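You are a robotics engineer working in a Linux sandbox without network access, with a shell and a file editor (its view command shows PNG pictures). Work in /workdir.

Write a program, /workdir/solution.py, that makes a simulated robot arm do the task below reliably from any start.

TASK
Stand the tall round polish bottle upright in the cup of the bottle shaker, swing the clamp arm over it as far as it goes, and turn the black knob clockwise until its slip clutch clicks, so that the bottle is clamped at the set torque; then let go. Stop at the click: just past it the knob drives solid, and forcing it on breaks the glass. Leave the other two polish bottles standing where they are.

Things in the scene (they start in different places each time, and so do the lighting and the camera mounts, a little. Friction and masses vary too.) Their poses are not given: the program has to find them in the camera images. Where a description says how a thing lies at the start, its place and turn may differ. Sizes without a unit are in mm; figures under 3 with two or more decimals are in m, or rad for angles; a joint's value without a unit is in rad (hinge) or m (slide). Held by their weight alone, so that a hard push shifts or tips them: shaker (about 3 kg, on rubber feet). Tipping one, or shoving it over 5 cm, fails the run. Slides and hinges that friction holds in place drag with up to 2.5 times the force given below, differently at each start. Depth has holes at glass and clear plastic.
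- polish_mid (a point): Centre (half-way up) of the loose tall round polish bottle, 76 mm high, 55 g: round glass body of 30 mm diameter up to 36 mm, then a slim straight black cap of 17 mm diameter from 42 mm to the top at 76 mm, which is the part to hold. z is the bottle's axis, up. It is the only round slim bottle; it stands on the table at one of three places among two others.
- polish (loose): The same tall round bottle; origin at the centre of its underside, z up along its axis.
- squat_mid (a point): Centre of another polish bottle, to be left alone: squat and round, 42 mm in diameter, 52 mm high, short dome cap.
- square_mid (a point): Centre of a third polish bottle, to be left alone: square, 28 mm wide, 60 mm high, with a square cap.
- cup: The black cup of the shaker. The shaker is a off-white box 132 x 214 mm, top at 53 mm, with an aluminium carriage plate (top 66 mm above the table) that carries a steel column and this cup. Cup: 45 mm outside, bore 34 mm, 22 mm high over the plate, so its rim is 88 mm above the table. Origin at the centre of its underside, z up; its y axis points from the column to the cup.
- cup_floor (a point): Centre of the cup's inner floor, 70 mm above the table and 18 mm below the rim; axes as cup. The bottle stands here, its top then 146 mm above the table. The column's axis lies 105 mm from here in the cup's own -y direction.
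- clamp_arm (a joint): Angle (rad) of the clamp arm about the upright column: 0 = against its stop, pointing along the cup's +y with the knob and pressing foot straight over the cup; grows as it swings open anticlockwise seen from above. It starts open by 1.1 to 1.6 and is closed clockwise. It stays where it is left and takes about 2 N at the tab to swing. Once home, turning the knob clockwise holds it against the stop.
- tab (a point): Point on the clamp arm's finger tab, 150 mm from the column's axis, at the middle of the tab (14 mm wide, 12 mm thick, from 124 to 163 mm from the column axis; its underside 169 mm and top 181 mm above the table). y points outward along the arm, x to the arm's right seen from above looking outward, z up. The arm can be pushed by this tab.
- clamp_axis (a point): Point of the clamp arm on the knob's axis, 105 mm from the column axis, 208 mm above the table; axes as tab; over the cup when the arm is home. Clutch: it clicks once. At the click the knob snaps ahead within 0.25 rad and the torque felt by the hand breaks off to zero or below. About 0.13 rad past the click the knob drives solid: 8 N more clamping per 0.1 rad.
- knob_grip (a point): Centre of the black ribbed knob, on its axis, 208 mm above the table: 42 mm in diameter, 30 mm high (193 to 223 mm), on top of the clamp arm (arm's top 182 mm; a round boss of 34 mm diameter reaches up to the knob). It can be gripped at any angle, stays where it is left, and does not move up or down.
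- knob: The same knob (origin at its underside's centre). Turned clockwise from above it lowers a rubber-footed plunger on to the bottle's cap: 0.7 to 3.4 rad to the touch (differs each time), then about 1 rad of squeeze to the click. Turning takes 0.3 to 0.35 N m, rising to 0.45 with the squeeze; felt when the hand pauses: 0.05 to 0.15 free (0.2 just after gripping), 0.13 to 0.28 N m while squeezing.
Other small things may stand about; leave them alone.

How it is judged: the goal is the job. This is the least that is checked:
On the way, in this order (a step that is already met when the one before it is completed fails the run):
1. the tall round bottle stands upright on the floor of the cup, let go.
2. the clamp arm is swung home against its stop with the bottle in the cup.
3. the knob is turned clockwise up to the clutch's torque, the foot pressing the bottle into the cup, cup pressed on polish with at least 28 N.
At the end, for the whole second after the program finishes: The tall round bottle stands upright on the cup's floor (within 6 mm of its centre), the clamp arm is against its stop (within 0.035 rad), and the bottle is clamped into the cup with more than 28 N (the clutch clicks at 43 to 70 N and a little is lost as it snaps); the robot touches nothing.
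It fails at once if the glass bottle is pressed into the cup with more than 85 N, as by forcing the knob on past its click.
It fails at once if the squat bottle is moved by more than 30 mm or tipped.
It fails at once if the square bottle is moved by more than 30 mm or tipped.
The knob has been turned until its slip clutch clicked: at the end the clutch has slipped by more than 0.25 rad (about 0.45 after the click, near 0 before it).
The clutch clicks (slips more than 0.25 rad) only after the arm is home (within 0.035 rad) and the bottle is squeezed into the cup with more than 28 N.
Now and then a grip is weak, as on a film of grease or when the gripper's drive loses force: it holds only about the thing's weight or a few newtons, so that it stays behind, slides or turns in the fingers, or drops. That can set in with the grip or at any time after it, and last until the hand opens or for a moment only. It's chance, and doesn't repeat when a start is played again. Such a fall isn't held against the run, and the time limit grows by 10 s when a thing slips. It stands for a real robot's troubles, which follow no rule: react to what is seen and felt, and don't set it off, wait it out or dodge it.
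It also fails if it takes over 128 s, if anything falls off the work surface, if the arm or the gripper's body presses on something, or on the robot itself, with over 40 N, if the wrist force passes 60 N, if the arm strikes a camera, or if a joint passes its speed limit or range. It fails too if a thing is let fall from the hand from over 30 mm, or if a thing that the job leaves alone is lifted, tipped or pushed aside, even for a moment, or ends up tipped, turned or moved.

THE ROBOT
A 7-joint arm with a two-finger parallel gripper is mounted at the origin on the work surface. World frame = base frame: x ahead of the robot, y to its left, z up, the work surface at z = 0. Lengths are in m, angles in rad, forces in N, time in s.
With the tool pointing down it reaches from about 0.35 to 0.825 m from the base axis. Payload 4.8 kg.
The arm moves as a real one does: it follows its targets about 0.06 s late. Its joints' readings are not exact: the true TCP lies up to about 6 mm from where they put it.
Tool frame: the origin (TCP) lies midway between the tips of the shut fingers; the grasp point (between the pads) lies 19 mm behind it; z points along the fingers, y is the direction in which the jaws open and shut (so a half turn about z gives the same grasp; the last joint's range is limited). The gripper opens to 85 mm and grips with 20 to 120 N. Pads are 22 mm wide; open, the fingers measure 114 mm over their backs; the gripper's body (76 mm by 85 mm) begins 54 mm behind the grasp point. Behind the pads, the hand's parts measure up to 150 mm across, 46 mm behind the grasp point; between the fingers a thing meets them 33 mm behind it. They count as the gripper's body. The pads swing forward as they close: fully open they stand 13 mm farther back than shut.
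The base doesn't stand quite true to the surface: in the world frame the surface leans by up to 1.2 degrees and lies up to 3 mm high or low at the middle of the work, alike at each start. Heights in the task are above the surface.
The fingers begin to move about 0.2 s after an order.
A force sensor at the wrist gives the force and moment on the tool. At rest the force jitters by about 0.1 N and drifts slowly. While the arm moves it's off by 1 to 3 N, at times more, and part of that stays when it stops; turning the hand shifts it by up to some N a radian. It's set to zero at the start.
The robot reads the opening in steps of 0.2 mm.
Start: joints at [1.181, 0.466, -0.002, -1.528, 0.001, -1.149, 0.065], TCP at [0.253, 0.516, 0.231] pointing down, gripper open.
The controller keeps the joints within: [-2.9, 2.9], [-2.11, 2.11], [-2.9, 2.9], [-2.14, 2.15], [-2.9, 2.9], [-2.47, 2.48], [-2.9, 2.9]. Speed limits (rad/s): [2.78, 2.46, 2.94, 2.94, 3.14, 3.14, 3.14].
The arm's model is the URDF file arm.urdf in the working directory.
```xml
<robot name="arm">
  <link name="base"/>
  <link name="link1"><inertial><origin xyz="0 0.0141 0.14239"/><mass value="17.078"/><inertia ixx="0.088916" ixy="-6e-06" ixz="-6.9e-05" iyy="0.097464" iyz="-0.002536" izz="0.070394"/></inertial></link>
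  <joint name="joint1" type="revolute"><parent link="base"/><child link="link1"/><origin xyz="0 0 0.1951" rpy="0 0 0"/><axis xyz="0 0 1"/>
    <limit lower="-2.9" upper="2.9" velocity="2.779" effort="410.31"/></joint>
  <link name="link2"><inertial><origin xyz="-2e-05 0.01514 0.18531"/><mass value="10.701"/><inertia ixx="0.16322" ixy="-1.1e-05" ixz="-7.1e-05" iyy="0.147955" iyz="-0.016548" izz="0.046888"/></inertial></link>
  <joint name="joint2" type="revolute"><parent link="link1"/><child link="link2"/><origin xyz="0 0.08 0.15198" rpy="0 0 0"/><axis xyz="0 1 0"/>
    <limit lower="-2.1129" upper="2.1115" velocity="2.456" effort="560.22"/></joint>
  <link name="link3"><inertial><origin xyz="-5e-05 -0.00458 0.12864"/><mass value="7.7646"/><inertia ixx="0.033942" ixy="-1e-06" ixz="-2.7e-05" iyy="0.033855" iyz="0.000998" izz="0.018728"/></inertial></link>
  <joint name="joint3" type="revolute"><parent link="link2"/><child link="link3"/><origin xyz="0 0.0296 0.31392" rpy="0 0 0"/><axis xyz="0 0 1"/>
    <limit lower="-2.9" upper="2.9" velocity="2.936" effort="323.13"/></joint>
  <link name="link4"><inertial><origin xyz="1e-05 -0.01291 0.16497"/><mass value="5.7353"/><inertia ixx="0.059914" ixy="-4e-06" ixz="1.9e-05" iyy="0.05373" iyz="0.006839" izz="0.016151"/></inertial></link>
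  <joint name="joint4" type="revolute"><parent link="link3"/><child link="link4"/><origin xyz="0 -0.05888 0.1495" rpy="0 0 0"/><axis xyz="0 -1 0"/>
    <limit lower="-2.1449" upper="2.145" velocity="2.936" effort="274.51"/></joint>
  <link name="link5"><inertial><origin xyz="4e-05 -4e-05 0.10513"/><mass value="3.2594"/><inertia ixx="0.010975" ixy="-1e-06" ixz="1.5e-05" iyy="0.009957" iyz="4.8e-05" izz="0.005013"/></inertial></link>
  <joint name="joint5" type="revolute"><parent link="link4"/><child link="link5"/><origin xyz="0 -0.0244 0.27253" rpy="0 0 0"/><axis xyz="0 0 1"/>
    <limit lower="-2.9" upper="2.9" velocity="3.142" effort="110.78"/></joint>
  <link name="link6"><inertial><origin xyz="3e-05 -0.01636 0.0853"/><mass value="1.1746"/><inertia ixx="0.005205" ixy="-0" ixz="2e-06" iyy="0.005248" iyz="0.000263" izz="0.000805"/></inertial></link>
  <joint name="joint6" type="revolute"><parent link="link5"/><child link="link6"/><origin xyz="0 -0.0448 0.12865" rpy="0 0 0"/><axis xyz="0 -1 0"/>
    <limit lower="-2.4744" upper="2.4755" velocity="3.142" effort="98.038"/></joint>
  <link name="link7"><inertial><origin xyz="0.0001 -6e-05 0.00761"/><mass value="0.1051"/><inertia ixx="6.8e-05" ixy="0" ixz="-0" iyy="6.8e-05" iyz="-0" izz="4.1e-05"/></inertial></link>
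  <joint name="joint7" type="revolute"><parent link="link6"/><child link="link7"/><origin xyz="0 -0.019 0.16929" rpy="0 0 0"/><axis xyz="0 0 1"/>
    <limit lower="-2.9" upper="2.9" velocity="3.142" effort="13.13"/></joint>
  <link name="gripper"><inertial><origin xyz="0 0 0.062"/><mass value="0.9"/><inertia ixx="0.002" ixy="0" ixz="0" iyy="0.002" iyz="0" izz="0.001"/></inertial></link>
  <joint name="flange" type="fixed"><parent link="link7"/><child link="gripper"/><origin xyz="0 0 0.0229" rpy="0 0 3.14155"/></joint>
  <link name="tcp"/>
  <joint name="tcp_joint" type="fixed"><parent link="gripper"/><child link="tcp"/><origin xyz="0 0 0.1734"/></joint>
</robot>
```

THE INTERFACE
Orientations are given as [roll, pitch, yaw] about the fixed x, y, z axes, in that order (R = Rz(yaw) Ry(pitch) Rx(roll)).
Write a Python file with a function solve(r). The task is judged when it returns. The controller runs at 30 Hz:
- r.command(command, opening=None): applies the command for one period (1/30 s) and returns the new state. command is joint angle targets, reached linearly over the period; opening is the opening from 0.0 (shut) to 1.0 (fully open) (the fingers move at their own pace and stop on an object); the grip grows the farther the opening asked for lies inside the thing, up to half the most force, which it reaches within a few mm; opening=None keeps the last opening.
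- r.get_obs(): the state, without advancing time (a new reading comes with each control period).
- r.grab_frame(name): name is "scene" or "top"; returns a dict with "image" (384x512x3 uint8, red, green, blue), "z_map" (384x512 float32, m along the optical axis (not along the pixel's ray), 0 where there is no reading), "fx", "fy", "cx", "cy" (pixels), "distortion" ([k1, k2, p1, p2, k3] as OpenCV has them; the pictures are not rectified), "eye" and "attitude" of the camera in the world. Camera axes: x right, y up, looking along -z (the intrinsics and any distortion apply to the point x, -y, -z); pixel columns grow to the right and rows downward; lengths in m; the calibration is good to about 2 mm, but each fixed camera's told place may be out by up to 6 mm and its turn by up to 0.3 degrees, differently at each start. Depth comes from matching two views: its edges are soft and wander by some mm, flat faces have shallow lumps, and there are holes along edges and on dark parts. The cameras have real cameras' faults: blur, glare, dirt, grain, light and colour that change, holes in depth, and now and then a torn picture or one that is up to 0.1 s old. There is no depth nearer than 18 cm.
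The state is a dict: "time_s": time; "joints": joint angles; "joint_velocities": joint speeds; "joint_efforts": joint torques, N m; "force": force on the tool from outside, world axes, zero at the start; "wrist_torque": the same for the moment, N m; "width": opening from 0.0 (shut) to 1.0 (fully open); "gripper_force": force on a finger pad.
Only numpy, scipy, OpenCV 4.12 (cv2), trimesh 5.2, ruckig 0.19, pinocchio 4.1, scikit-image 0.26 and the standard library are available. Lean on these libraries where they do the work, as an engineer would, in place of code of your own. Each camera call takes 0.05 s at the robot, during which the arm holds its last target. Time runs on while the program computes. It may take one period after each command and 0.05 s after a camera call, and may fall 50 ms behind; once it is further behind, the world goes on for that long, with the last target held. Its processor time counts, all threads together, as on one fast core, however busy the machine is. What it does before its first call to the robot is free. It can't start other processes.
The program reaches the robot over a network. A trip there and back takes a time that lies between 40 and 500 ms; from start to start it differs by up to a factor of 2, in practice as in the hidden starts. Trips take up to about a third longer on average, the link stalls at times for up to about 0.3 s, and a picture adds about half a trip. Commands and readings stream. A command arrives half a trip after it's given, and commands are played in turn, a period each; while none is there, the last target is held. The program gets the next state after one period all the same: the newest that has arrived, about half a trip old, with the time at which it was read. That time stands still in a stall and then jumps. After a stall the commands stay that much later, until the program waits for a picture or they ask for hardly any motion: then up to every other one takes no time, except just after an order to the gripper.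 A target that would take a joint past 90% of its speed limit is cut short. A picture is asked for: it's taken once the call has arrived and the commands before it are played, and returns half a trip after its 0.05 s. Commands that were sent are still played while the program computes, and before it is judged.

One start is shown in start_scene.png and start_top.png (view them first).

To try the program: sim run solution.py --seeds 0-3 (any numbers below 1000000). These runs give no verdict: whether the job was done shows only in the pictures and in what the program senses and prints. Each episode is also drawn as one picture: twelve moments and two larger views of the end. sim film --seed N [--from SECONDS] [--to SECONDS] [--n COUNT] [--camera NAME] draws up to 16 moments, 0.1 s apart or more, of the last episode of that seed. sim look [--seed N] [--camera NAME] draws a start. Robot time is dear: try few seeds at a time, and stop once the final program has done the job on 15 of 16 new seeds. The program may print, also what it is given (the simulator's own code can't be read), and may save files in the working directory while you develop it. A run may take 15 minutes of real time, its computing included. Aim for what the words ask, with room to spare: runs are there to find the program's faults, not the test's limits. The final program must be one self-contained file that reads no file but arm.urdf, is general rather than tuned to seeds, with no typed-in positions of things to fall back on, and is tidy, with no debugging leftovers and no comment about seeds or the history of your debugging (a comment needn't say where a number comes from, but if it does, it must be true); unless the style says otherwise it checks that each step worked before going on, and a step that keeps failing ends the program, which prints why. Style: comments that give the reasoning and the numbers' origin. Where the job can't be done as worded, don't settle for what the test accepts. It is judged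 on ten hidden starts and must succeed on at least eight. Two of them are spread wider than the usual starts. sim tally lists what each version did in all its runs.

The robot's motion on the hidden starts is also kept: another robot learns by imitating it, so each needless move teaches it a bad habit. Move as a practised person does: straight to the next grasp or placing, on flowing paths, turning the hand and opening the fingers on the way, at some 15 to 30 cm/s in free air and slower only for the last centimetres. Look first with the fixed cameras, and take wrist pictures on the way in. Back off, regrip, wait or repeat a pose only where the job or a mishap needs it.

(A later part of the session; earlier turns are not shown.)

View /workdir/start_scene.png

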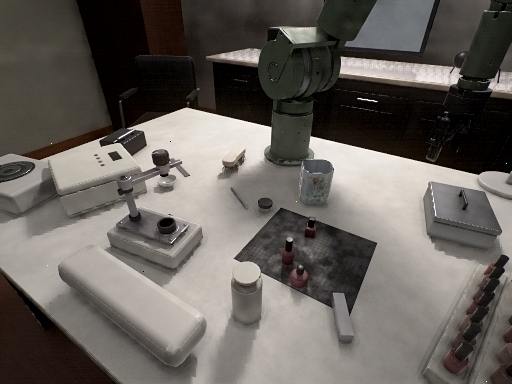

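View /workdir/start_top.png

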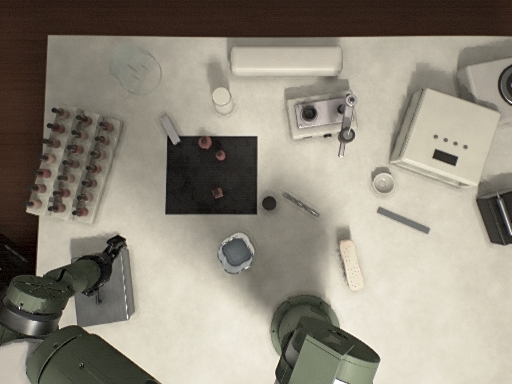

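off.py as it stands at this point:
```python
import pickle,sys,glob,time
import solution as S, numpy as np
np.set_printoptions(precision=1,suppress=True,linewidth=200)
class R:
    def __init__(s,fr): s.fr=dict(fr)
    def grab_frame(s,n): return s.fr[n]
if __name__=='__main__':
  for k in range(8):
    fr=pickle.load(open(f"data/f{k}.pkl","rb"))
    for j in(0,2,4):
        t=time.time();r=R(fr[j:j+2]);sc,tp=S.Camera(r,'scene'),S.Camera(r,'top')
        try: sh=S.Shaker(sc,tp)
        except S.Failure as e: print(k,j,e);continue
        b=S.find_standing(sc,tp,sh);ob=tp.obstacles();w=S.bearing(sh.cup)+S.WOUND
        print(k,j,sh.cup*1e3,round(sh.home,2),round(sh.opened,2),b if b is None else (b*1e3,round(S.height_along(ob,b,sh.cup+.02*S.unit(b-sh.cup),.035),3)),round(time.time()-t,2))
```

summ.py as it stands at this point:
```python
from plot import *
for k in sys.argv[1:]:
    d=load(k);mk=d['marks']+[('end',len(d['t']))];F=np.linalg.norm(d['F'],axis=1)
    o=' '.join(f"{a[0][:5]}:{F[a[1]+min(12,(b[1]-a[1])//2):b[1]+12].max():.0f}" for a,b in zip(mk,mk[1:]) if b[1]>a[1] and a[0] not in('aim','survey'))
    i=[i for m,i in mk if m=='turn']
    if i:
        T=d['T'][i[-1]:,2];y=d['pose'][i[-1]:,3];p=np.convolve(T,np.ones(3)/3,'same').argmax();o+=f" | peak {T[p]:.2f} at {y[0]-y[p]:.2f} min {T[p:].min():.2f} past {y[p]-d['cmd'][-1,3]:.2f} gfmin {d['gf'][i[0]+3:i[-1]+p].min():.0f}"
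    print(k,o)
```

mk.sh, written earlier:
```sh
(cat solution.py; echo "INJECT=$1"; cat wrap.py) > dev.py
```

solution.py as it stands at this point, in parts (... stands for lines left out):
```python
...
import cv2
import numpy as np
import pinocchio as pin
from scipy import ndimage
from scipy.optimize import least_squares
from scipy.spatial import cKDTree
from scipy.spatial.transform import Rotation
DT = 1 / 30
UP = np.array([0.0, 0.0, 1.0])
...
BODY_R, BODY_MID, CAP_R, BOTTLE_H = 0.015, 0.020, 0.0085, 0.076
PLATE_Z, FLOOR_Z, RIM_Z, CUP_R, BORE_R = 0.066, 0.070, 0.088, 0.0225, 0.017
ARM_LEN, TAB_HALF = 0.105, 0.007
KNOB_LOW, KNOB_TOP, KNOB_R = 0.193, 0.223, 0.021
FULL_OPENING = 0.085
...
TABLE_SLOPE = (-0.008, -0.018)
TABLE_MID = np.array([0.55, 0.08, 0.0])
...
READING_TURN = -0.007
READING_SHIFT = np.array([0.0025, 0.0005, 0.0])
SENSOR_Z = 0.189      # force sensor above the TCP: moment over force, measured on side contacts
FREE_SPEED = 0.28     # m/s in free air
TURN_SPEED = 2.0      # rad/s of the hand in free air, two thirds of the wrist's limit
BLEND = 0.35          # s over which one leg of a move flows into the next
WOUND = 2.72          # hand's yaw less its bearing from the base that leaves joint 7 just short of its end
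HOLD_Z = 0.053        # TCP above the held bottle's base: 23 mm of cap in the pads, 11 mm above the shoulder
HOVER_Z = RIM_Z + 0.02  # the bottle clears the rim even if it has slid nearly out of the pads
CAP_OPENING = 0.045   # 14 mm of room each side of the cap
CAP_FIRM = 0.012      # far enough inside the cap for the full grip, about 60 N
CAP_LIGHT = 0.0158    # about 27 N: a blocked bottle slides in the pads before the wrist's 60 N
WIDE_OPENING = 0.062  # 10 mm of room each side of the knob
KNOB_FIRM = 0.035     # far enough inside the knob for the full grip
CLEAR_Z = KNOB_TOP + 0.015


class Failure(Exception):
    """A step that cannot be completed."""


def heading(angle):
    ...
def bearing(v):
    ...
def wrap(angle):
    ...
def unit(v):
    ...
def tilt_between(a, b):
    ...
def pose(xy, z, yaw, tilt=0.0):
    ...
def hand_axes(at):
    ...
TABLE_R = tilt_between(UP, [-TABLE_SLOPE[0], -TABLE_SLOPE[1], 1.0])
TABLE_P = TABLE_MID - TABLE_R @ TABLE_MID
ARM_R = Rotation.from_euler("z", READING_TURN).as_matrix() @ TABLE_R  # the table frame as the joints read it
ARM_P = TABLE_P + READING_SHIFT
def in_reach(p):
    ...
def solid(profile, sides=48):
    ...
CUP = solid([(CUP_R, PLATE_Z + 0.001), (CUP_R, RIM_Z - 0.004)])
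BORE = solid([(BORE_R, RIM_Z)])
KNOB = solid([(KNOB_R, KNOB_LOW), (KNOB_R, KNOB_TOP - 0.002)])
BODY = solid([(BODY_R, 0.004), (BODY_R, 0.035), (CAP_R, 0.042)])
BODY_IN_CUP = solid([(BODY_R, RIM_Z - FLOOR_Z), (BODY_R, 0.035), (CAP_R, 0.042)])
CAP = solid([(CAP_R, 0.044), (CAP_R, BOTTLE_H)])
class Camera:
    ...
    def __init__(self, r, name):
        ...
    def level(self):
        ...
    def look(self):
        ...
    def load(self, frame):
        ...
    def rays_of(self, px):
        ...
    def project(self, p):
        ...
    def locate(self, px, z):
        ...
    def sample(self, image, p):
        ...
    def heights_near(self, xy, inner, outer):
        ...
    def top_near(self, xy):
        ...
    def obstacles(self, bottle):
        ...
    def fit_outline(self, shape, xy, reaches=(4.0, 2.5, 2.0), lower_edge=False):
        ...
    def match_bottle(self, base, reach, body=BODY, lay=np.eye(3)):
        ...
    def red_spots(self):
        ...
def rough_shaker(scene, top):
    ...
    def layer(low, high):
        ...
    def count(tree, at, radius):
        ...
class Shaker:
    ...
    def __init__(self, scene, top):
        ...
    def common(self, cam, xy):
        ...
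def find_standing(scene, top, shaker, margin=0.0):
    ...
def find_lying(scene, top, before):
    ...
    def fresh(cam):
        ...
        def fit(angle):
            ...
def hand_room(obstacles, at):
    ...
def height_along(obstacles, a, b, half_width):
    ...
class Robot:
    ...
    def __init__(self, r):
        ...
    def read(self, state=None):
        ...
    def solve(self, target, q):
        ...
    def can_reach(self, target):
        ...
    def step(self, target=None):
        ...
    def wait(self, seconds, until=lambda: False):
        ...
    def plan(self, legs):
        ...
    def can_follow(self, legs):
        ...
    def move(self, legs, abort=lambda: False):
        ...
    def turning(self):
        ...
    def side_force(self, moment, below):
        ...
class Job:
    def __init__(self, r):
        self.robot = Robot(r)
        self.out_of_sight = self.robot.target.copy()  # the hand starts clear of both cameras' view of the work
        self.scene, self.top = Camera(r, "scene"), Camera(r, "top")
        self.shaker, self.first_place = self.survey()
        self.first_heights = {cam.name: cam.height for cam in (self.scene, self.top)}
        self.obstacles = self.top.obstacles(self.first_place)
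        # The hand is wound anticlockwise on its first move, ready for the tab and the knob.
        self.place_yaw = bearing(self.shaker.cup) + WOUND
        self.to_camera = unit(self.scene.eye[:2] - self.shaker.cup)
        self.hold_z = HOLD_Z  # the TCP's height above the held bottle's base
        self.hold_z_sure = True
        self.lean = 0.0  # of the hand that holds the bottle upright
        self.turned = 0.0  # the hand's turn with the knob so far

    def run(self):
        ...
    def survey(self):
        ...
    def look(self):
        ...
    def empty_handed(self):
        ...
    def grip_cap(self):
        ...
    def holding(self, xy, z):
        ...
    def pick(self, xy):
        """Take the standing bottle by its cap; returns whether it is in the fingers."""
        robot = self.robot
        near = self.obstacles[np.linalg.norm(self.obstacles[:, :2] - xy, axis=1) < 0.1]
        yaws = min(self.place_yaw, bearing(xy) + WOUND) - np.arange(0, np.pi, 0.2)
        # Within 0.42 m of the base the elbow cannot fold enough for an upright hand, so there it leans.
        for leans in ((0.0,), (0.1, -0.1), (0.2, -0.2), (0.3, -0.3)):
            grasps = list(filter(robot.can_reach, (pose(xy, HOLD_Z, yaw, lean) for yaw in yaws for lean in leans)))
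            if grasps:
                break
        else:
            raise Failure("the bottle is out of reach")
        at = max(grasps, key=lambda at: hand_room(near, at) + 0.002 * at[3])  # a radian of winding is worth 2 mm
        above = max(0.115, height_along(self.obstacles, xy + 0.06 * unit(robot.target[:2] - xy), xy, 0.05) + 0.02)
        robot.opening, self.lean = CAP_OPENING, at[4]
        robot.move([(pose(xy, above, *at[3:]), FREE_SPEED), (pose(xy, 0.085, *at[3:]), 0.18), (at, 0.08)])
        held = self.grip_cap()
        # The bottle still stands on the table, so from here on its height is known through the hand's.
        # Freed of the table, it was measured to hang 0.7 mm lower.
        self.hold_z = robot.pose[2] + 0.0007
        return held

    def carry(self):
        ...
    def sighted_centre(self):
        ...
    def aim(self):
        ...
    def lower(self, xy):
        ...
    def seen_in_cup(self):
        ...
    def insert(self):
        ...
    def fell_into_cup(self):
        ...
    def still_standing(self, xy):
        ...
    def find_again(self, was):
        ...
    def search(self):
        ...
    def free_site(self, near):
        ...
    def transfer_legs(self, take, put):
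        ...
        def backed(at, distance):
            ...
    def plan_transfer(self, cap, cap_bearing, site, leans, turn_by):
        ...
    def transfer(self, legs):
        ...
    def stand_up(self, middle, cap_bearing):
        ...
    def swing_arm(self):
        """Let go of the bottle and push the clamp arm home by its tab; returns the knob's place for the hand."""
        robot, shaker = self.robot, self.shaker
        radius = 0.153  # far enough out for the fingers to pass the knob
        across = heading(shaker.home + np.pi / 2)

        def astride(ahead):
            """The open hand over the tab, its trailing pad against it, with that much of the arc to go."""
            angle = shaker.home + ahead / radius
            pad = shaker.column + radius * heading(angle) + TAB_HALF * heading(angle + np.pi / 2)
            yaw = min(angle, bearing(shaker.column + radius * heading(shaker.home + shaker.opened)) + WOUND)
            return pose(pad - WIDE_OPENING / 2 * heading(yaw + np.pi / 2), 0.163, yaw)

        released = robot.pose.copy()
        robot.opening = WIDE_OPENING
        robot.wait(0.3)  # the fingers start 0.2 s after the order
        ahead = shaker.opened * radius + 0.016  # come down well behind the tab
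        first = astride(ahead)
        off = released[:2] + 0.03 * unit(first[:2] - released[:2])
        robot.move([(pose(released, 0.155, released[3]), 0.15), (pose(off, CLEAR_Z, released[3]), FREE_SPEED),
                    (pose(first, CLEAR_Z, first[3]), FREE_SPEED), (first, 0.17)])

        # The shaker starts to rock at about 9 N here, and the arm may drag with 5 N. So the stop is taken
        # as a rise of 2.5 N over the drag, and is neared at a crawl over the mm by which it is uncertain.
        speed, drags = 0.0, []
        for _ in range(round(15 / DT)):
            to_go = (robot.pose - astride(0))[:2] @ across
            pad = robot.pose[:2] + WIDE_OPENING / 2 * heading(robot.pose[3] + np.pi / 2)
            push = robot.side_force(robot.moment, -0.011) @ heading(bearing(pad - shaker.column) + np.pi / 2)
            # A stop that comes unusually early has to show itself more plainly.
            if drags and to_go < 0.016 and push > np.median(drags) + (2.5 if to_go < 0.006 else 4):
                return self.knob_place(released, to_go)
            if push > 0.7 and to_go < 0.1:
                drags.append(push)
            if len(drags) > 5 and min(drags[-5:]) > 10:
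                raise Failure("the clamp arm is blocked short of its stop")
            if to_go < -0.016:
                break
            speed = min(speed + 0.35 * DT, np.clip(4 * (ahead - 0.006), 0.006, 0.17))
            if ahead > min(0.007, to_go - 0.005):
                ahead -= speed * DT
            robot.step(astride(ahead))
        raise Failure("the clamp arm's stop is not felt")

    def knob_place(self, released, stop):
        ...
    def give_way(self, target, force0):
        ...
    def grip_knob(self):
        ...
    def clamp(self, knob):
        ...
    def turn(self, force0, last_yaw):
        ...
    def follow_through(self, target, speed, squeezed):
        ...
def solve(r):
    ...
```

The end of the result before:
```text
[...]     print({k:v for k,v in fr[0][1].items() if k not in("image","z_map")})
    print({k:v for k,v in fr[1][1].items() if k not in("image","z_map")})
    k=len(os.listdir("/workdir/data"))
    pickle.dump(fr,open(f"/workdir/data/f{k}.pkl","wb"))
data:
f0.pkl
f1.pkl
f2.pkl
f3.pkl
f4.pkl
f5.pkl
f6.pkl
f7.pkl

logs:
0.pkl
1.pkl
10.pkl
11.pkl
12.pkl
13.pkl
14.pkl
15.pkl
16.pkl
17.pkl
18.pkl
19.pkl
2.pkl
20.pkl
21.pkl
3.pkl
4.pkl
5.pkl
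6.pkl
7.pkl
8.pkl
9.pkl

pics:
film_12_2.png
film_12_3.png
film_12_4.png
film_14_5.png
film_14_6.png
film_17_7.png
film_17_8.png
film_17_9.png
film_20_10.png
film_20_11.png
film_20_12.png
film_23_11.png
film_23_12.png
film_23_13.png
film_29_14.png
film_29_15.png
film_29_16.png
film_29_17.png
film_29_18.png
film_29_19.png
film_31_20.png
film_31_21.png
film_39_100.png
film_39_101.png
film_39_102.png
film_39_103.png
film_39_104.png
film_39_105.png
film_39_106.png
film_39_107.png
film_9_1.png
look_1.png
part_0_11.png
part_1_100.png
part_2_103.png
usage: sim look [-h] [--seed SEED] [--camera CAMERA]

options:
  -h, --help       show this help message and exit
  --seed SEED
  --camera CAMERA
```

```bash
cd /workdir && cat > t20.py <<'E'
import pickle,numpy as np,solution as S
from off import R
np.set_printoptions(precision=3,suppress=True)
rows=[]
for k in range(22):
    log,fr,marks=pickle.load(open(f'logs/{k}.pkl','rb'))
    try:
        r=R([(n,f) for n,f,_ in fr[:2]]);sc,tp=S.Camera(r,'scene'),S.Camera(r,'top');sh=S.Shaker(sc,tp)
    except Exception as e: print(k,e);continue
    a=sh.home+sh.opened+.016/.153
    lim=S.bearing(sh.column+.153*S.heading(sh.home+sh.opened))+S.WOUND
    print(k,'cup',sh.cup,'home %.2f opened %.2f angle %.2f limit %.2f diff %.2f'%(sh.home,sh.opened,a,lim,a-lim), 'tab r %.3f'%np.linalg.norm(sh.column+.153*S.heading(a)))
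E
python t20.py; cat ed.py mk.sh
```

```text
0 cup [ 0.631 -0.019] home 1.84 opened 1.25 angle 3.19 limit 2.50 diff 0.69 tab r 0.522
1 cup [0.642 0.022] home 1.62 opened 1.15 angle 2.87 limit 2.67 diff 0.21 tab r 0.502
2 cup [0.608 0.098] home 1.31 opened 1.43 angle 2.85 limit 2.85 diff 0.00 tab r 0.436
3 cup [ 0.589 -0.023] home 1.31 opened 1.39 angle 2.81 limit 2.58 diff 0.23 tab r 0.424
4 cup [0.607 0.096] home 1.44 opened 1.14 angle 2.68 limit 2.88 diff -0.20 tab r 0.460
5 cup [0.579 0.07 ] home 1.48 opened 1.64 angle 3.23 limit 2.65 diff 0.58 tab r 0.419
6 cup [0.551 0.085] home 1.74 opened 1.46 angle 3.30 limit 2.65 diff 0.64 tab r 0.419
7 cup [0.589 0.095] home 1.74 opened 1.53 angle 3.38 limit 2.66 diff 0.72 tab r 0.461
8 cup [ 0.676 -0.038] home 1.41 opened 1.24 angle 2.76 limit 2.59 diff 0.17 tab r 0.524
9 cup [ 0.584 -0.001] home 1.37 opened 1.28 angle 2.75 limit 2.65 diff 0.11 tab r 0.425
10 cup [ 0.605 -0.063] home 1.35 opened 1.37 angle 2.83 limit 2.49 diff 0.34 tab r 0.452
11 cup [ 0.643 -0.078] home 1.29 opened 1.17 angle 2.56 limit 2.55 diff 0.01 tab r 0.495
12 cup [ 0.584 -0.001] home 1.37 opened 1.28 angle 2.75 limit 2.65 diff 0.11 tab r 0.425
13 cup [ 0.663 -0.077] home 1.42 opened 1.15 angle 2.68 limit 2.53 diff 0.14 tab r 0.523
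14 cup [0.586 0.001] home 1.49 opened 1.20 angle 2.80 limit 2.64 diff 0.16 tab r 0.436
15 cup [0.66  0.028] home 1.48 opened 1.42 angle 3.00 limit 2.64 diff 0.36 tab r 0.502
16 cup [ 0.588 -0.047] home 1.29 opened 1.39 angle 2.79 limit 2.53 diff 0.26 tab r 0.427
17 cup [0.595 0.044] home 1.79 opened 1.43 angle 3.32 limit 2.57 diff 0.75 tab r 0.475
18 cup [ 0.677 -0.074] home 1.32 opened 1.59 angle 3.01 limit 2.45 diff 0.56 tab r 0.523
19 cup [0.632 0.083] home 1.31 opened 1.26 angle 2.67 limit 2.86 diff -0.19 tab r 0.471
20 cup [ 0.622 -0.07 ] home 1.32 opened 1.43 angle 2.85 limit 2.48 diff 0.38 tab r 0.467
21 cup [0.629 0.036] home 1.57 opened 1.32 angle 3.00 limit 2.66 diff 0.34 tab r 0.479
s=open('solution.py').read()
def rep(a,b):
    global s
    assert s.count(a)==1,(s.count(a),a)
    s=s.replace(a,b)
def between(a,b,new):
    global s
    i=s.index(a); j=s.index(b,i); s=s[:i]+new+s[j:]
def save(): open('solution.py','w').write(s)
(cat solution.py; echo "INJECT=$1"; cat wrap.py) > dev.py
```

```bash
cd /workdir && cat > t21.py <<'E'
import pickle,numpy as np,solution as S
np.set_printoptions(precision=1,suppress=True,linewidth=200)
class Q:
    def get_obs(s): return s.o
for k in range(22):
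    log,fr,marks=pickle.load(open(f'logs/{k}.pkl','rb'))
    m=dict(marks)
    if 'swing_arm' not in m or 'clamp' not in m: continue
    q=Q();q.o=log[0][2];rb=S.Robot(q);P=[]
    for c,op,o in log[m['swing_arm']:m['clamp']]:
        rb.read(o);P.append(np.r_[rb.pose[:4],rb.force,rb.grip,rb.moment])
    P=np.array(P);i=P[:,2].argmax();j=i+np.argmax(P[i:,2]<.167)
    d=P[i:j+1];e=P[j:j+20]
    print(k,'yaw %.2f'%P[j,3],'descent F',np.abs(d[:,4:7]).max(0),'pad %.1f'%d[:,7].max(),'M',np.round(np.abs(d[:,8:10]).max(),2),'| after F',np.abs(e[:,4:7]).max(0),'pad %.1f'%e[:,7].max(), 'dur %.1f'%(len(P)/30))
E
python t21.py
```

```text
6 yaw 2.65 descent F [2.9 2.  2.8] pad 0.0 M 0.09 | after F [2.7 4.5 2.6] pad 1.6 dur 6.2
7 yaw 2.65 descent F [3.2 7.7 3.9] pad 0.3 M 1.03 | after F [ 4.9  6.4 12.2] pad 2.0 dur 6.0
8 yaw 2.59 descent F [3.1 3.7 1.6] pad 0.0 M 0.12 | after F [6.8 3.8 5.3] pad 3.4 dur 6.6
12 yaw 2.65 descent F [3.8 1.9 2.5] pad 0.0 M 0.09 | after F [5.  2.3 2.3] pad 1.6 dur 6.4
13 yaw 2.53 descent F [2.1 1.7 3.2] pad 0.0 M 0.12 | after F [4.3 3.8 4.7] pad 1.6 dur 6.0
14 yaw 2.64 descent F [2.2 2.9 3. ] pad 0.0 M 0.11 | after F [4.9 8.8 4.1] pad 3.5 dur 5.8
15 yaw 2.64 descent F [2.  1.8 2.2] pad 0.0 M 0.1 | after F [4.9 4.7 4.4] pad 1.7 dur 5.9
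16 yaw 2.53 descent F [1.7 1.8 2.6] pad 0.0 M 0.11 | after F [5.  6.9 1.7] pad 2.9 dur 5.8
17 yaw 2.57 descent F [2.3 3.7 2.6] pad 0.0 M 0.4 | after F [ 2.9  5.8 14.4] pad 1.6 dur 6.6
18 yaw 2.45 descent F [2.1 2.3 2.5] pad 0.0 M 0.12 | after F [1.3 4.1 1.8] pad 1.1 dur 6.1
19 yaw 2.66 descent F [1.8 2.  1.9] pad 0.0 M 0.12 | after F [4.  4.1 2.8] pad 1.5 dur 5.7
20 yaw 2.47 descent F [2.8 1.7 2.1] pad 0.0 M 0.12 | after F [8.5 3.9 5.1] pad 2.5 dur 6.0
21 yaw 2.66 descent F [3.6 2.  2.5] pad 0.0 M 0.1 | after F [6.2 4.3 4. ] pad 2.0 dur 5.5
```

```bash
cd /workdir && cat > t22.py <<'E'
import pickle,numpy as np,solution as S
from off import R
np.set_printoptions(precision=3,suppress=True,linewidth=200)
log,fr,marks=pickle.load(open('logs/21.pkl','rb'))
class Q:
    def get_obs(s): return log[0][2]
rb=S.Robot(Q())
for z in(.053,.163,.238):
  for lean in(0,.05,.1):
    print(z,lean,min(r for r in np.arange(.25,.5,.002) if rb.can_reach(S.pose((r,0),z,0,-lean))))
C=[]
F=[pickle.load(open(f'data/f{k}.pkl','rb'))[:2] for k in range(8)]+[[(n,f) for n,f,_ in pickle.load(open(f'logs/{k}.pkl','rb'))[1][:2]] for k in range(6,22)]
for f in F:
    r=R(f);sh=S.Shaker(S.Camera(r,'scene'),S.Camera(r,'top'));C.append(np.r_[sh.cup,sh.column,(sh.cup+sh.column)/2,sh.home,sh.opened])
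C=np.array(C);print(C.min(0),C.max(0),sep='\n')
E
python t22.py
```

```text
0.053 0 0.41600000000000015
0.053 0.05 0.39800000000000013
0.053 0.1 0.3780000000000001
0.163 0 0.3800000000000001
0.163 0.05 0.3600000000000001
0.163 0.1 0.3420000000000001
0.238 0 0.3320000000000001
0.238 0.05 0.31400000000000006
0.238 0.1 0.29600000000000004
[ 0.551 -0.079  0.56  -0.18   0.559 -0.129  1.271  1.138]
[ 0.677  0.098  0.659 -0.004  0.668  0.047  1.837  1.645]
```

```bash
cd /workdir && cp solution.py v10.py && cat > e.py <<'E'
exec(open('ed.py').read())
rep('''        # The hand is wound anticlockwise on its first move, ready for the tab and the knob.
        self.place_yaw = bearing(self.shaker.cup) + WOUND
''','''        # The hand is wound anticlockwise on its first move, ready for the tab and the knob, if the wrist then
        # gets it nearly in line with the open clamp arm. From about 0.7 rad askew a finger meets the knob,
        # so beyond 0.35 rad the hand works half a turn back and is wound after the tab.
        arm = self.shaker.home + self.shaker.opened
        self.wound_at_tab = bearing(self.shaker.column + TAB_R * heading(arm)) + WOUND
        self.half_turn = np.pi if arm + TAB_ROOM / TAB_R > self.wound_at_tab + 0.35 else 0.0
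        self.place_yaw = arm - np.pi if self.half_turn else bearing(self.shaker.cup) + WOUND
''')
rep('''CLEAR_Z = KNOB_TOP''','''TAB_R = 0.153         # the tab is pushed this far from the column, so that the fingers pass the knob
TAB_ROOM = 0.016      # the hand comes down this far behind the tab, twice the errors of place
CLEAR_Z = KNOB_TOP''')
rep('''        yaws = min(self.place_yaw, bearing(xy) + WOUND) - np.arange(0, np.pi, 0.2)
''','''        yaws = min(self.place_yaw + 1.6, bearing(xy) + WOUND) - np.arange(0, np.pi, 0.2)
''')
rep('''        at = max(grasps, key=lambda at: hand_room(near, at) + 0.002 * at[3])  # a radian of winding is worth 2 mm
''','''        # A radian less to turn on the way to the cup is worth 2 mm of room.
        at = max(grasps, key=lambda at: hand_room(near, at) - 0.002 * abs(at[3] - self.place_yaw))
''')
between('''        radius = 0.153''','''        released = robot.pose.copy()''','''        across = heading(shaker.home + np.pi / 2)

        def to_pad(yaw):
            return WIDE_OPENING / 2 * heading(yaw + self.half_turn + np.pi / 2)

        def astride(ahead):
            """The open hand over the tab, its trailing pad against it, with that much of the arc to go."""
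            angle = shaker.home + ahead / TAB_R
            yaw = min(angle - self.half_turn, self.wound_at_tab)
            xy = shaker.column + TAB_R * heading(angle) + TAB_HALF * heading(angle + np.pi / 2) - to_pad(yaw)
            # At this height an upright hand gets no nearer to the base than 0.38 m; 0.1 rad of lean gains 38 mm.
            lean = np.sign(heading(yaw) @ xy) * min(np.linalg.norm(xy) - 0.39, 0) / 0.35
            return pose(xy, 0.163, yaw, lean)

''')
rep('''        ahead = shaker.opened * radius + 0.016  # come down well behind the tab
''','''        ahead = shaker.opened * TAB_R + TAB_ROOM
''')
rep('''            pad = robot.pose[:2] + WIDE_OPENING / 2 * heading(robot.pose[3] + np.pi / 2)
''','''            pad = robot.pose[:2] + to_pad(robot.pose[3])
''')
rep("behind the tab, twice the errors of place","behind the tab, well beyond the errors of place")
save()
E
python e.py && grep -n "radius" solution.py | tail -8; sh mk.sh None && sim run dev.py --seeds 100,103,106
```

```text
104:    """Points on the surface of an upright round thing, from its (radius, height) profile."""
267:    def count(tree, at, radius):
268:        return tree.query_ball_point(at, radius, return_length=True)
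282:    opened, radius = np.meshgrid(np.arange(0.7, 2.1, 0.02), ARM_LEN + np.arange(-0.016, 0.017, 0.002))
283:    spots = column + heading(bearing(knob - column) - opened.ravel()).T * radius.reshape(-1, 1)
seed 100: ran (28.4 s)
  peaks (forces smoothed over 0.04 s; joint_speed as a share of its limit): {'wrist_N': 28.57, 'joint_speed': 0.64}
  printed:
    survey 0.0 [0.5944 0.1731] pose [244.9 512.9 236. ] hold 0.0 w 85.0 0.0
     cup [ 0.6275 -0.0979] [ 0.0036 -0.0024] 1.29 1.62
    aim 5.4 [ 0.6272 -0.0941] pose [632.8 -88.5 160.1] hold 52.6 w 15.0 58.5
    lower 8.6 4.549633903232894 pose [627.6 -94.2 122.5] hold 52.6 w 16.0 28.0
    swing_arm 14.9 [ 0.6306 -0.0949] pose [665. -59. 163.] hold 52.6 w 62.0 2.7
    follow_through 24.0 clicked pose [629.5 -95.  194.3] hold 52.6 w 39.5 60.7
    turn 24.0 True pose [629.5 -95.  194.3] hold 52.6 w 39.5 60.7
    Done: the bottle is clamped; the clutch clicked after 2.3 rad.
    log 22
seed 103: ran (34.79 s, 0.08 s of it while the program computed)
  peaks (forces smoothed over 0.04 s; joint_speed as a share of its limit): {'wrist_N': 36.96, 'joint_speed': 0.65}
  printed:
    survey 0.0 [0.4546 0.1982] pose [244.9 512.9 236. ] hold 0.0 w 85.0 0.0
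     cup [ 0.5815 -0.002 ] [0.0028 0.0093] 1.78 1.55
    carry 4.0 False pose [457.1 192.7 148.8] hold 53.1 w 12.0 0.0
    The bottle got away; looking for it.
    still_standing 4.3 [0.4534 0.1954] pose [491.7 143.3 153.2] hold 53.1 w 44.6 0.0
    find_again 4.3 [0.4534 0.1954] pose [491.7 143.3 153.2] hold 53.1 w 44.6 0.0
    aim 8.2 [ 0.5792 -0.0036] pose [587.4   6.7 161.5] hold 53.1 w 16.4 8.6
    lower 13.2 5.256805026060806 pose [579.2  -3.8 123.1] hold 53.1 w 16.0 27.0
    swing_arm 19.7 [ 0.585  -0.0027] pose [597.2  51.  162.9] hold 53.1 w 62.0 2.7
    follow_through 30.3 clicked pose [585.2  -2.3 194.5] hold 53.1 w 39.5 60.1
    turn 30.3 True pose [585.2  -2.3 194.5] hold 53.1 w 39.5 60.1
    Done: the bottle is clamped; the clutch clicked after 3.7 rad.
    log 24
seed 106: ran (30.42 s, 0.1 s of it while the program computed)
  peaks (forces smoothed over 0.04 s; joint_speed as a share of its limit): {'wrist_N': 25.95, 'joint_speed': 0.64}
  printed:
    survey 0.0 [0.6635 0.2068] pose [244.8 512.9 236. ] hold 0.0 w 85.0 0.0
     cup [0.5979 0.0409] [ 0.0013 -0.0065] 1.54 1.58
    aim 5.3 [0.5977 0.0463] pose [604.7  49.2 159.5] hold 51.8 w 15.0 58.5
    lower 8.6 13.455154199130453 pose [597.8  45.8 121.2] hold 51.8 w 16.0 29.3
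    swing_arm 14.6 [0.5987 0.0458] pose [623.   88.2 163. ] hold 51.8 w 62.0 2.3
    follow_through 26.1 clicked pose [598.8  45.1 193.4] hold 51.8 w 39.5 59.7
    turn 26.1 True pose [598.8  45.1 193.4] hold 51.8 w 39.5 59.7
    Done: the bottle is clamped; the clutch clicked after 3.5 rad.
    log 23
seed 100 drawn, picture: /workdir/pics/film_42_100.png
seed 103 drawn, picture: /workdir/pics/film_42_103.png
seed 106 drawn, picture: /workdir/pics/film_42_106.png
3 run
```

```bash
cd /workdir && sed -i 's/range(22)/range(22,25)/' t21.py && python t21.py; python summ.py 22 23 24; cat > t23.py <<'E'
import pickle,sys,numpy as np,solution as S
import cv2
np.set_printoptions(precision=1,suppress=True,linewidth=200)
class Q:
    def get_obs(s): return s.o
for k in map(int,sys.argv[1:]):
    log,fr,marks=pickle.load(open(f'logs/{k}.pkl','rb'))
    m=dict(marks);q=Q();q.o=log[0][2];rb=S.Robot(q);out=[]
    for c,op,o in log[m['swing_arm']+50:m['clamp']+25:3]:
        rb.read(o);out.append(rb.side_force(rb.moment,-.011)@S.heading(rb.pose[3]+1.5*np.pi))
    print(k,np.array(out))
E
python t23.py 22 23 24; python t13.py 22 23 24; cat t13.py | head -30
```

View /workdir/pics/film_42_103.png

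```text
22 yaw -0.13 descent F [2.8 2.6 2.1] pad 0.0 M 0.12 | after F [6.4 5.  4.6] pad 2.0 dur 6.3
23 yaw 0.08 descent F [1.9 1.9 3. ] pad 0.0 M 0.1 | after F [2.5 2.7 1.5] pad 1.1 dur 6.0
24 yaw 0.29 descent F [2.7 1.7 2.1] pad 0.0 M 0.1 | after F [2.8 3.6 4.8] pad 1.6 dur 6.5
22 pick:7 carry:4 lower:29 swing:29 clamp:18 grip_:8 turn:10 follo:6 | peak 0.46 at 2.25 min -0.24 past 0.32 gfmin 60
23 pick:10 carry:4 lower:26 swing:26 clamp:11 grip_:16 turn:22 follo:22 | peak 0.47 at 3.45 min -0.26 past 0.30 gfmin 58
24 pick:21 carry:4 find_:3 pick:6 carry:4 lower:37 swing:37 clamp:10 grip_:14 turn:15 follo:15 | peak 0.46 at 3.58 min -0.25 past 0.30 gfmin 59
22 [-0.1 -0.   0.1  0.2  0.   0.  -0.  -0.  -0.1  0.   0.1  0.1  4.3  3.1  2.8  3.2  3.4  3.5  3.3  3.3  3.2  3.2  3.3  3.2  2.7  2.8  3.   2.1  2.2  2.1  3.1  3.   3.   2.9  2.7  2.6  2.7  2.7  2.9
  2.8  2.8  2.8  2.9  2.8  2.8  2.9  6.  10.3 12.5 13.8 14.4 14.9 10.  -0.1 -0.3]
23 [-0.  -0.1  0.2  0.3  0.1  0.  -0.  -0.  -0.1  0.   0.3  0.1  0.1  1.8  2.   2.1  2.4  2.3  2.1  2.2  2.1  2.3  2.3  2.3  1.7  1.7  1.9  1.5  1.4  1.4  1.9  1.9  1.9  1.5  1.4  1.4  1.6  1.7  1.6
  1.7  1.7  1.7  1.8  4.   8.  10.8  9.6  9.5 10.2  8.5 -0.1 -0.3]
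24 [-0.1  0.2  0.4  0.2  0.   0.  -0.1  0.   0.3  0.1  0.2  2.8  2.5  2.7  2.9  2.7  3.4  3.5  3.5  3.5  1.9  0.1  0.8  3.1  3.3  3.1  3.1  2.8  2.4  2.4  2.8  3.1  3.1  2.9  2.4  2.2  2.6  2.8  2.8
  2.6  2.5  2.5  2.6  2.6  2.8  2.7  2.7  2.7  3.8  7.8  8.5  8.7  9.   9.8  9.7  0.1 -0. ]
22 knob-cup across arm -1.3 0.97 F across 1.9 2.8
23 knob-cup across arm -1.6 0.78 F across -3.9 -1.8
24 knob-cup across arm -2.8 0.97 F across -2.5 0.2
0.05 0.415 0.85
0.013 0.42 0.855
0.238 0.33 0.815
from plot import *
import solution as S, mc, sys
np.set_printoptions(precision=1,suppress=True,linewidth=200)
T=[]
for k in map(int,sys.argv[1:]):
    d=load(k);J,r,fr=mc.job(k);sc=J.scene;sh=J.shaker
    k0=sc.fit_outline(S.KNOB,sh.column+.105*S.heading(sh.home+sh.opened))[0]-(sh.column+.105*S.heading(sh.home+sh.opened))
    base=sc.grey.copy();sc.load(fr[-1][1]);kn,q=sc.fit_outline(S.KNOB,sh.cup_seen['scene']);v=J.to_camera;lat=np.array([-v[1],v[0]]);ac=S.heading(sh.home+np.pi/2)
    i=[i for m,i in d['marks'] if m=='turn'][-1];j=[i for m,i in d['marks'] if m=='follow_through'][-1]
    print(k,'knob-cup across arm',round((kn-sh.cup_seen['scene'])@lat/(lat@ac)*1e3,1),round(q,2),'F across',(d['F'][i+20:j,:2]@ac).mean().round(1),(d['F'][j-5,:2]@ac).round(1))
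    u,w=np.round(sc.project(np.r_[sh.cup,.14])).astype(int);T.append(cv2.resize(fr[-1][1]['image'][w-50:w+50,u-50:u+30,::-1],None,fx=4,fy=4,interpolation=cv2.INTER_CUBIC))
T+=[T[0]*0]*(-len(T)%6)
cv2.imwrite('v.png',np.vstack([np.hstack(T[i:i+6]) for i in range(0,len(T),6)]))
R=J.robot
for z in(.05,.013,.238):
    q=R.q;ok=[]
    for rr in np.r_[np.arange(.55,.25,-.005)]:
        q2=R.solve(S.pose(rr*S.heading(.9),z,1.5),q)
        if q2 is None:break
        q=q2;ok.append(rr)
    q=R.q
    for rr in np.arange(.55,.9,.005):
        q2=R.solve(S.pose(rr*S.heading(.9),z,1.5),q)
        if q2 is None:break
        q=q2;ok.append(rr)
    print(z,round(min(ok),3),round(max(ok),3))
```

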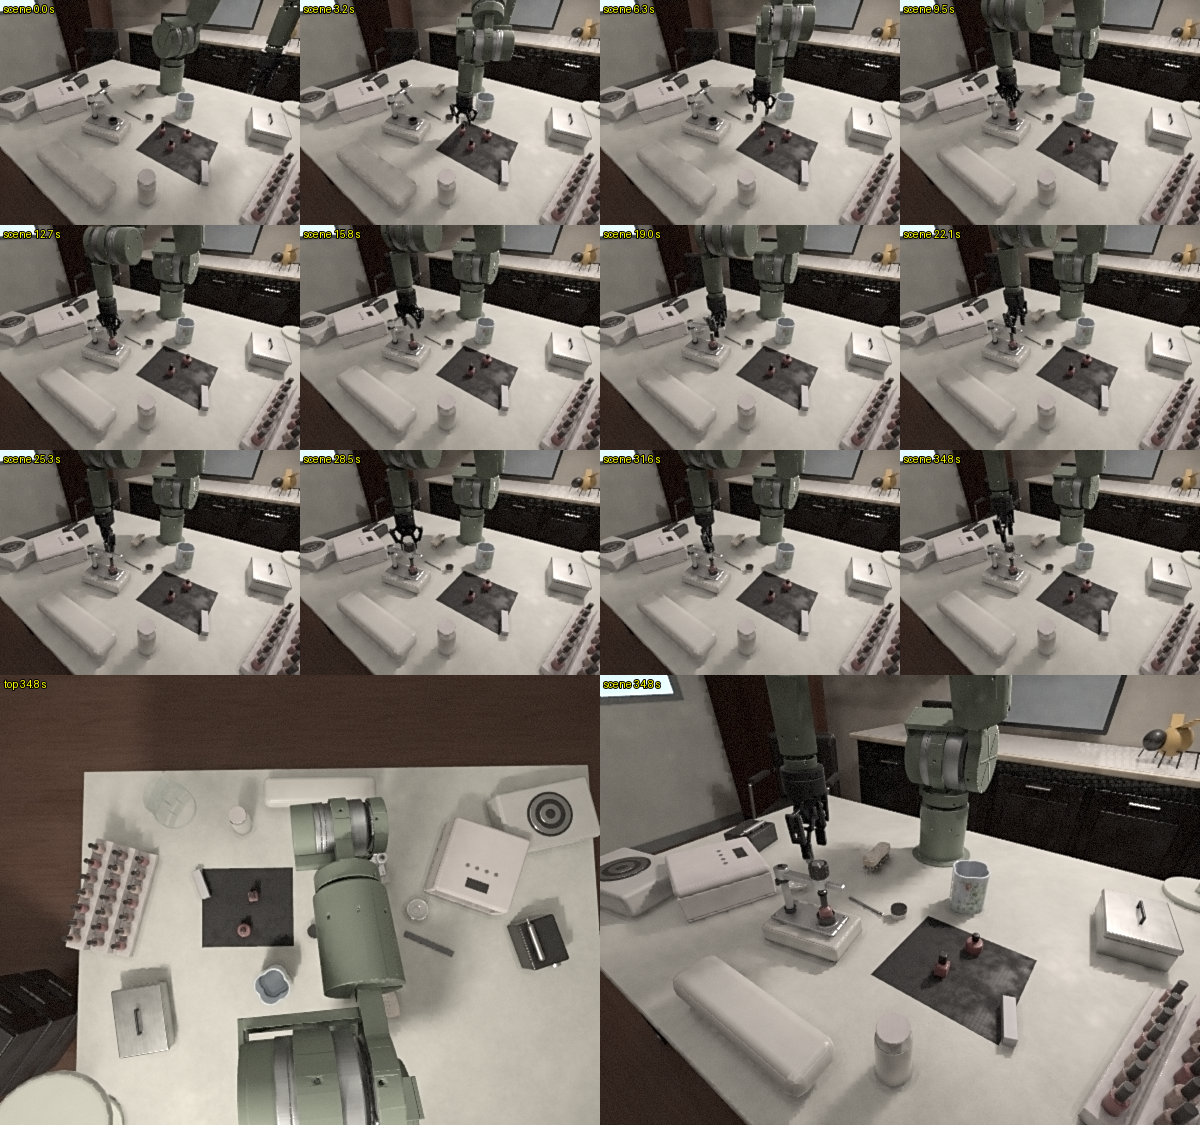

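```bash
cd /workdir && cat > t24.py <<'E'
import pickle,sys,numpy as np,solution as S
np.set_printoptions(precision=1,suppress=True,linewidth=200)
class Q:
    def get_obs(s): return s.o
for k in map(int,sys.argv[1:]):
    log,fr,marks=pickle.load(open(f'logs/{k}.pkl','rb'))
    m=dict(marks);q=Q();q.o=log[0][2];rb=S.Robot(q);print(k)
    for c,op,o in log[m['swing_arm']-24:m['swing_arm']+28:2]:
        rb.read(dict(o,joints=c));zt=rb.pose[2];rb.read(o);print(round(o['time_s'],2),round(zt*1e3,1),round(rb.pose[2]*1e3,1),rb.force,round(rb.grip),round(op*85,1))
E
python t24.py 24 22
```

```text
24
13.93 125.9 128.3 [-0.4 -0.2 -1. ] 27 15.8
14.02 125.4 127.7 [-0.6 -0.1 -1.1] 27 15.8
14.09 124.9 127.2 [-0.4 -0.  -1. ] 27 15.8
14.14 124.5 126.8 [-0.1 -0.6 -0.8] 27 15.8
14.21 124.0 126.4 [-0.2  0.  -0.9] 27 15.8
14.28 123.5 125.9 [-0.4 -0.2 -0.9] 27 15.8
14.32 123.1 125.6 [-0.4  0.3 -0.5] 27 15.8
14.42 122.6 124.9 [-0.2 -0.1 -0.6] 27 15.8
14.49 122.1 124.4 [-0.2 -0.3 -0.7] 27 15.8
14.54 121.7 124.0 [ 0.  -0.6 -0.9] 27 15.8
14.62 121.2 123.5 [ 0.3 -0.6 -0.7] 27 15.8
14.68 120.7 123.1 [0.3 0.6 4.6] 27 15.8
14.74 123.1 122.9 [-1.6  2.1 17.7] 28 62.0
14.82 123.1 122.9 [-3.6  2.2 22.1] 29 62.0
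14.88 123.1 122.9 [-4.6  2.2 24. ] 29 62.0
14.96 123.1 122.8 [-6.3  2.3 32.7] 30 62.0
15.03 123.1 122.8 [-6.9  2.3 35.8] 30 62.0
15.04 123.5 122.8 [-6.9  2.3 36.1] 30 62.0
15.13 126.0 122.8 [-7.1  2.3 36. ] 30 62.0
15.22 131.9 122.6 [-1.  -0.1 -0.9] 0 62.0
15.28 140.9 122.6 [-0.7 -0.  -0.7] 0 62.0
15.35 152.3 122.6 [-0.3 -0.3 -0.5] 0 62.0
15.42 166.3 122.6 [-0.3 -0.3 -0.2] 0 62.0
15.45 182.5 122.6 [ 0.3 -0.1 -0.3] 0 62.0
15.52 199.9 123.0 [-0.2 -0.3  0.3] 0 62.0
15.61 216.5 128.6 [-2.5  0.  -0.4] 0 62.0
22
9.0 124.0 132.4 [ 0.1 -0.3  0.2] 27 15.8
9.07 123.5 130.0 [-0.9  0.   0.5] 27 15.8
9.13 123.0 127.5 [-1.4 -0.4 -0.7] 27 15.8
9.2 122.5 125.4 [ 0.1 -0.5 -0.1] 28 15.8
9.28 122.1 123.7 [ 0.4 -0.6 -0.4] 28 15.8
9.36 121.6 123.3 [-0.  -0.2 -0.3] 28 15.8
9.43 121.4 123.2 [-0.2 -0.  -0.1] 28 15.8
9.45 121.3 123.2 [-0.3  0.2 -0.1] 28 15.8
9.49 121.3 123.1 [-0.2  0.3 -0.4] 28 15.8
9.62 121.3 122.8 [-0.4  0.2 -0.4] 28 15.8
9.66 121.3 122.8 [-0.5  0.  -0.4] 28 15.8
9.72 121.3 122.5 [-0.3  0.5  4.4] 28 15.8
9.79 122.5 122.2 [-0.2  3.1 23.7] 30 62.0
9.86 122.5 122.1 [-0.3  3.6 28.4] 30 62.0
9.96 122.5 122.2 [-0.4  3.6 28.7] 30 62.0
9.97 122.5 122.2 [-0.3  3.6 28.6] 30 62.0
10.04 122.5 122.2 [-0.3  3.5 28.6] 30 62.0
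10.17 122.9 122.1 [-0.3  3.6 28.6] 30 62.0
10.23 125.4 122.1 [-0.3  3.6 28.6] 30 62.0
10.3 131.2 121.9 [-0.5  0.5 -1.1] 0 62.0
10.37 140.2 121.9 [-0.3  0.3  0.6] 0 62.0
10.43 151.5 121.9 [-0.5  0.3  0.7] 0 62.0
10.5 165.3 121.9 [-0.3  0.3  0.5] 0 62.0
10.57 181.5 122.0 [ 0.3 -0.4 -0. ] 0 62.0
10.62 198.8 122.9 [-0.3  1.1 -0.8] 0 62.0
10.7 215.6 131.0 [-1.1  0.  -2. ] 0 62.0
```

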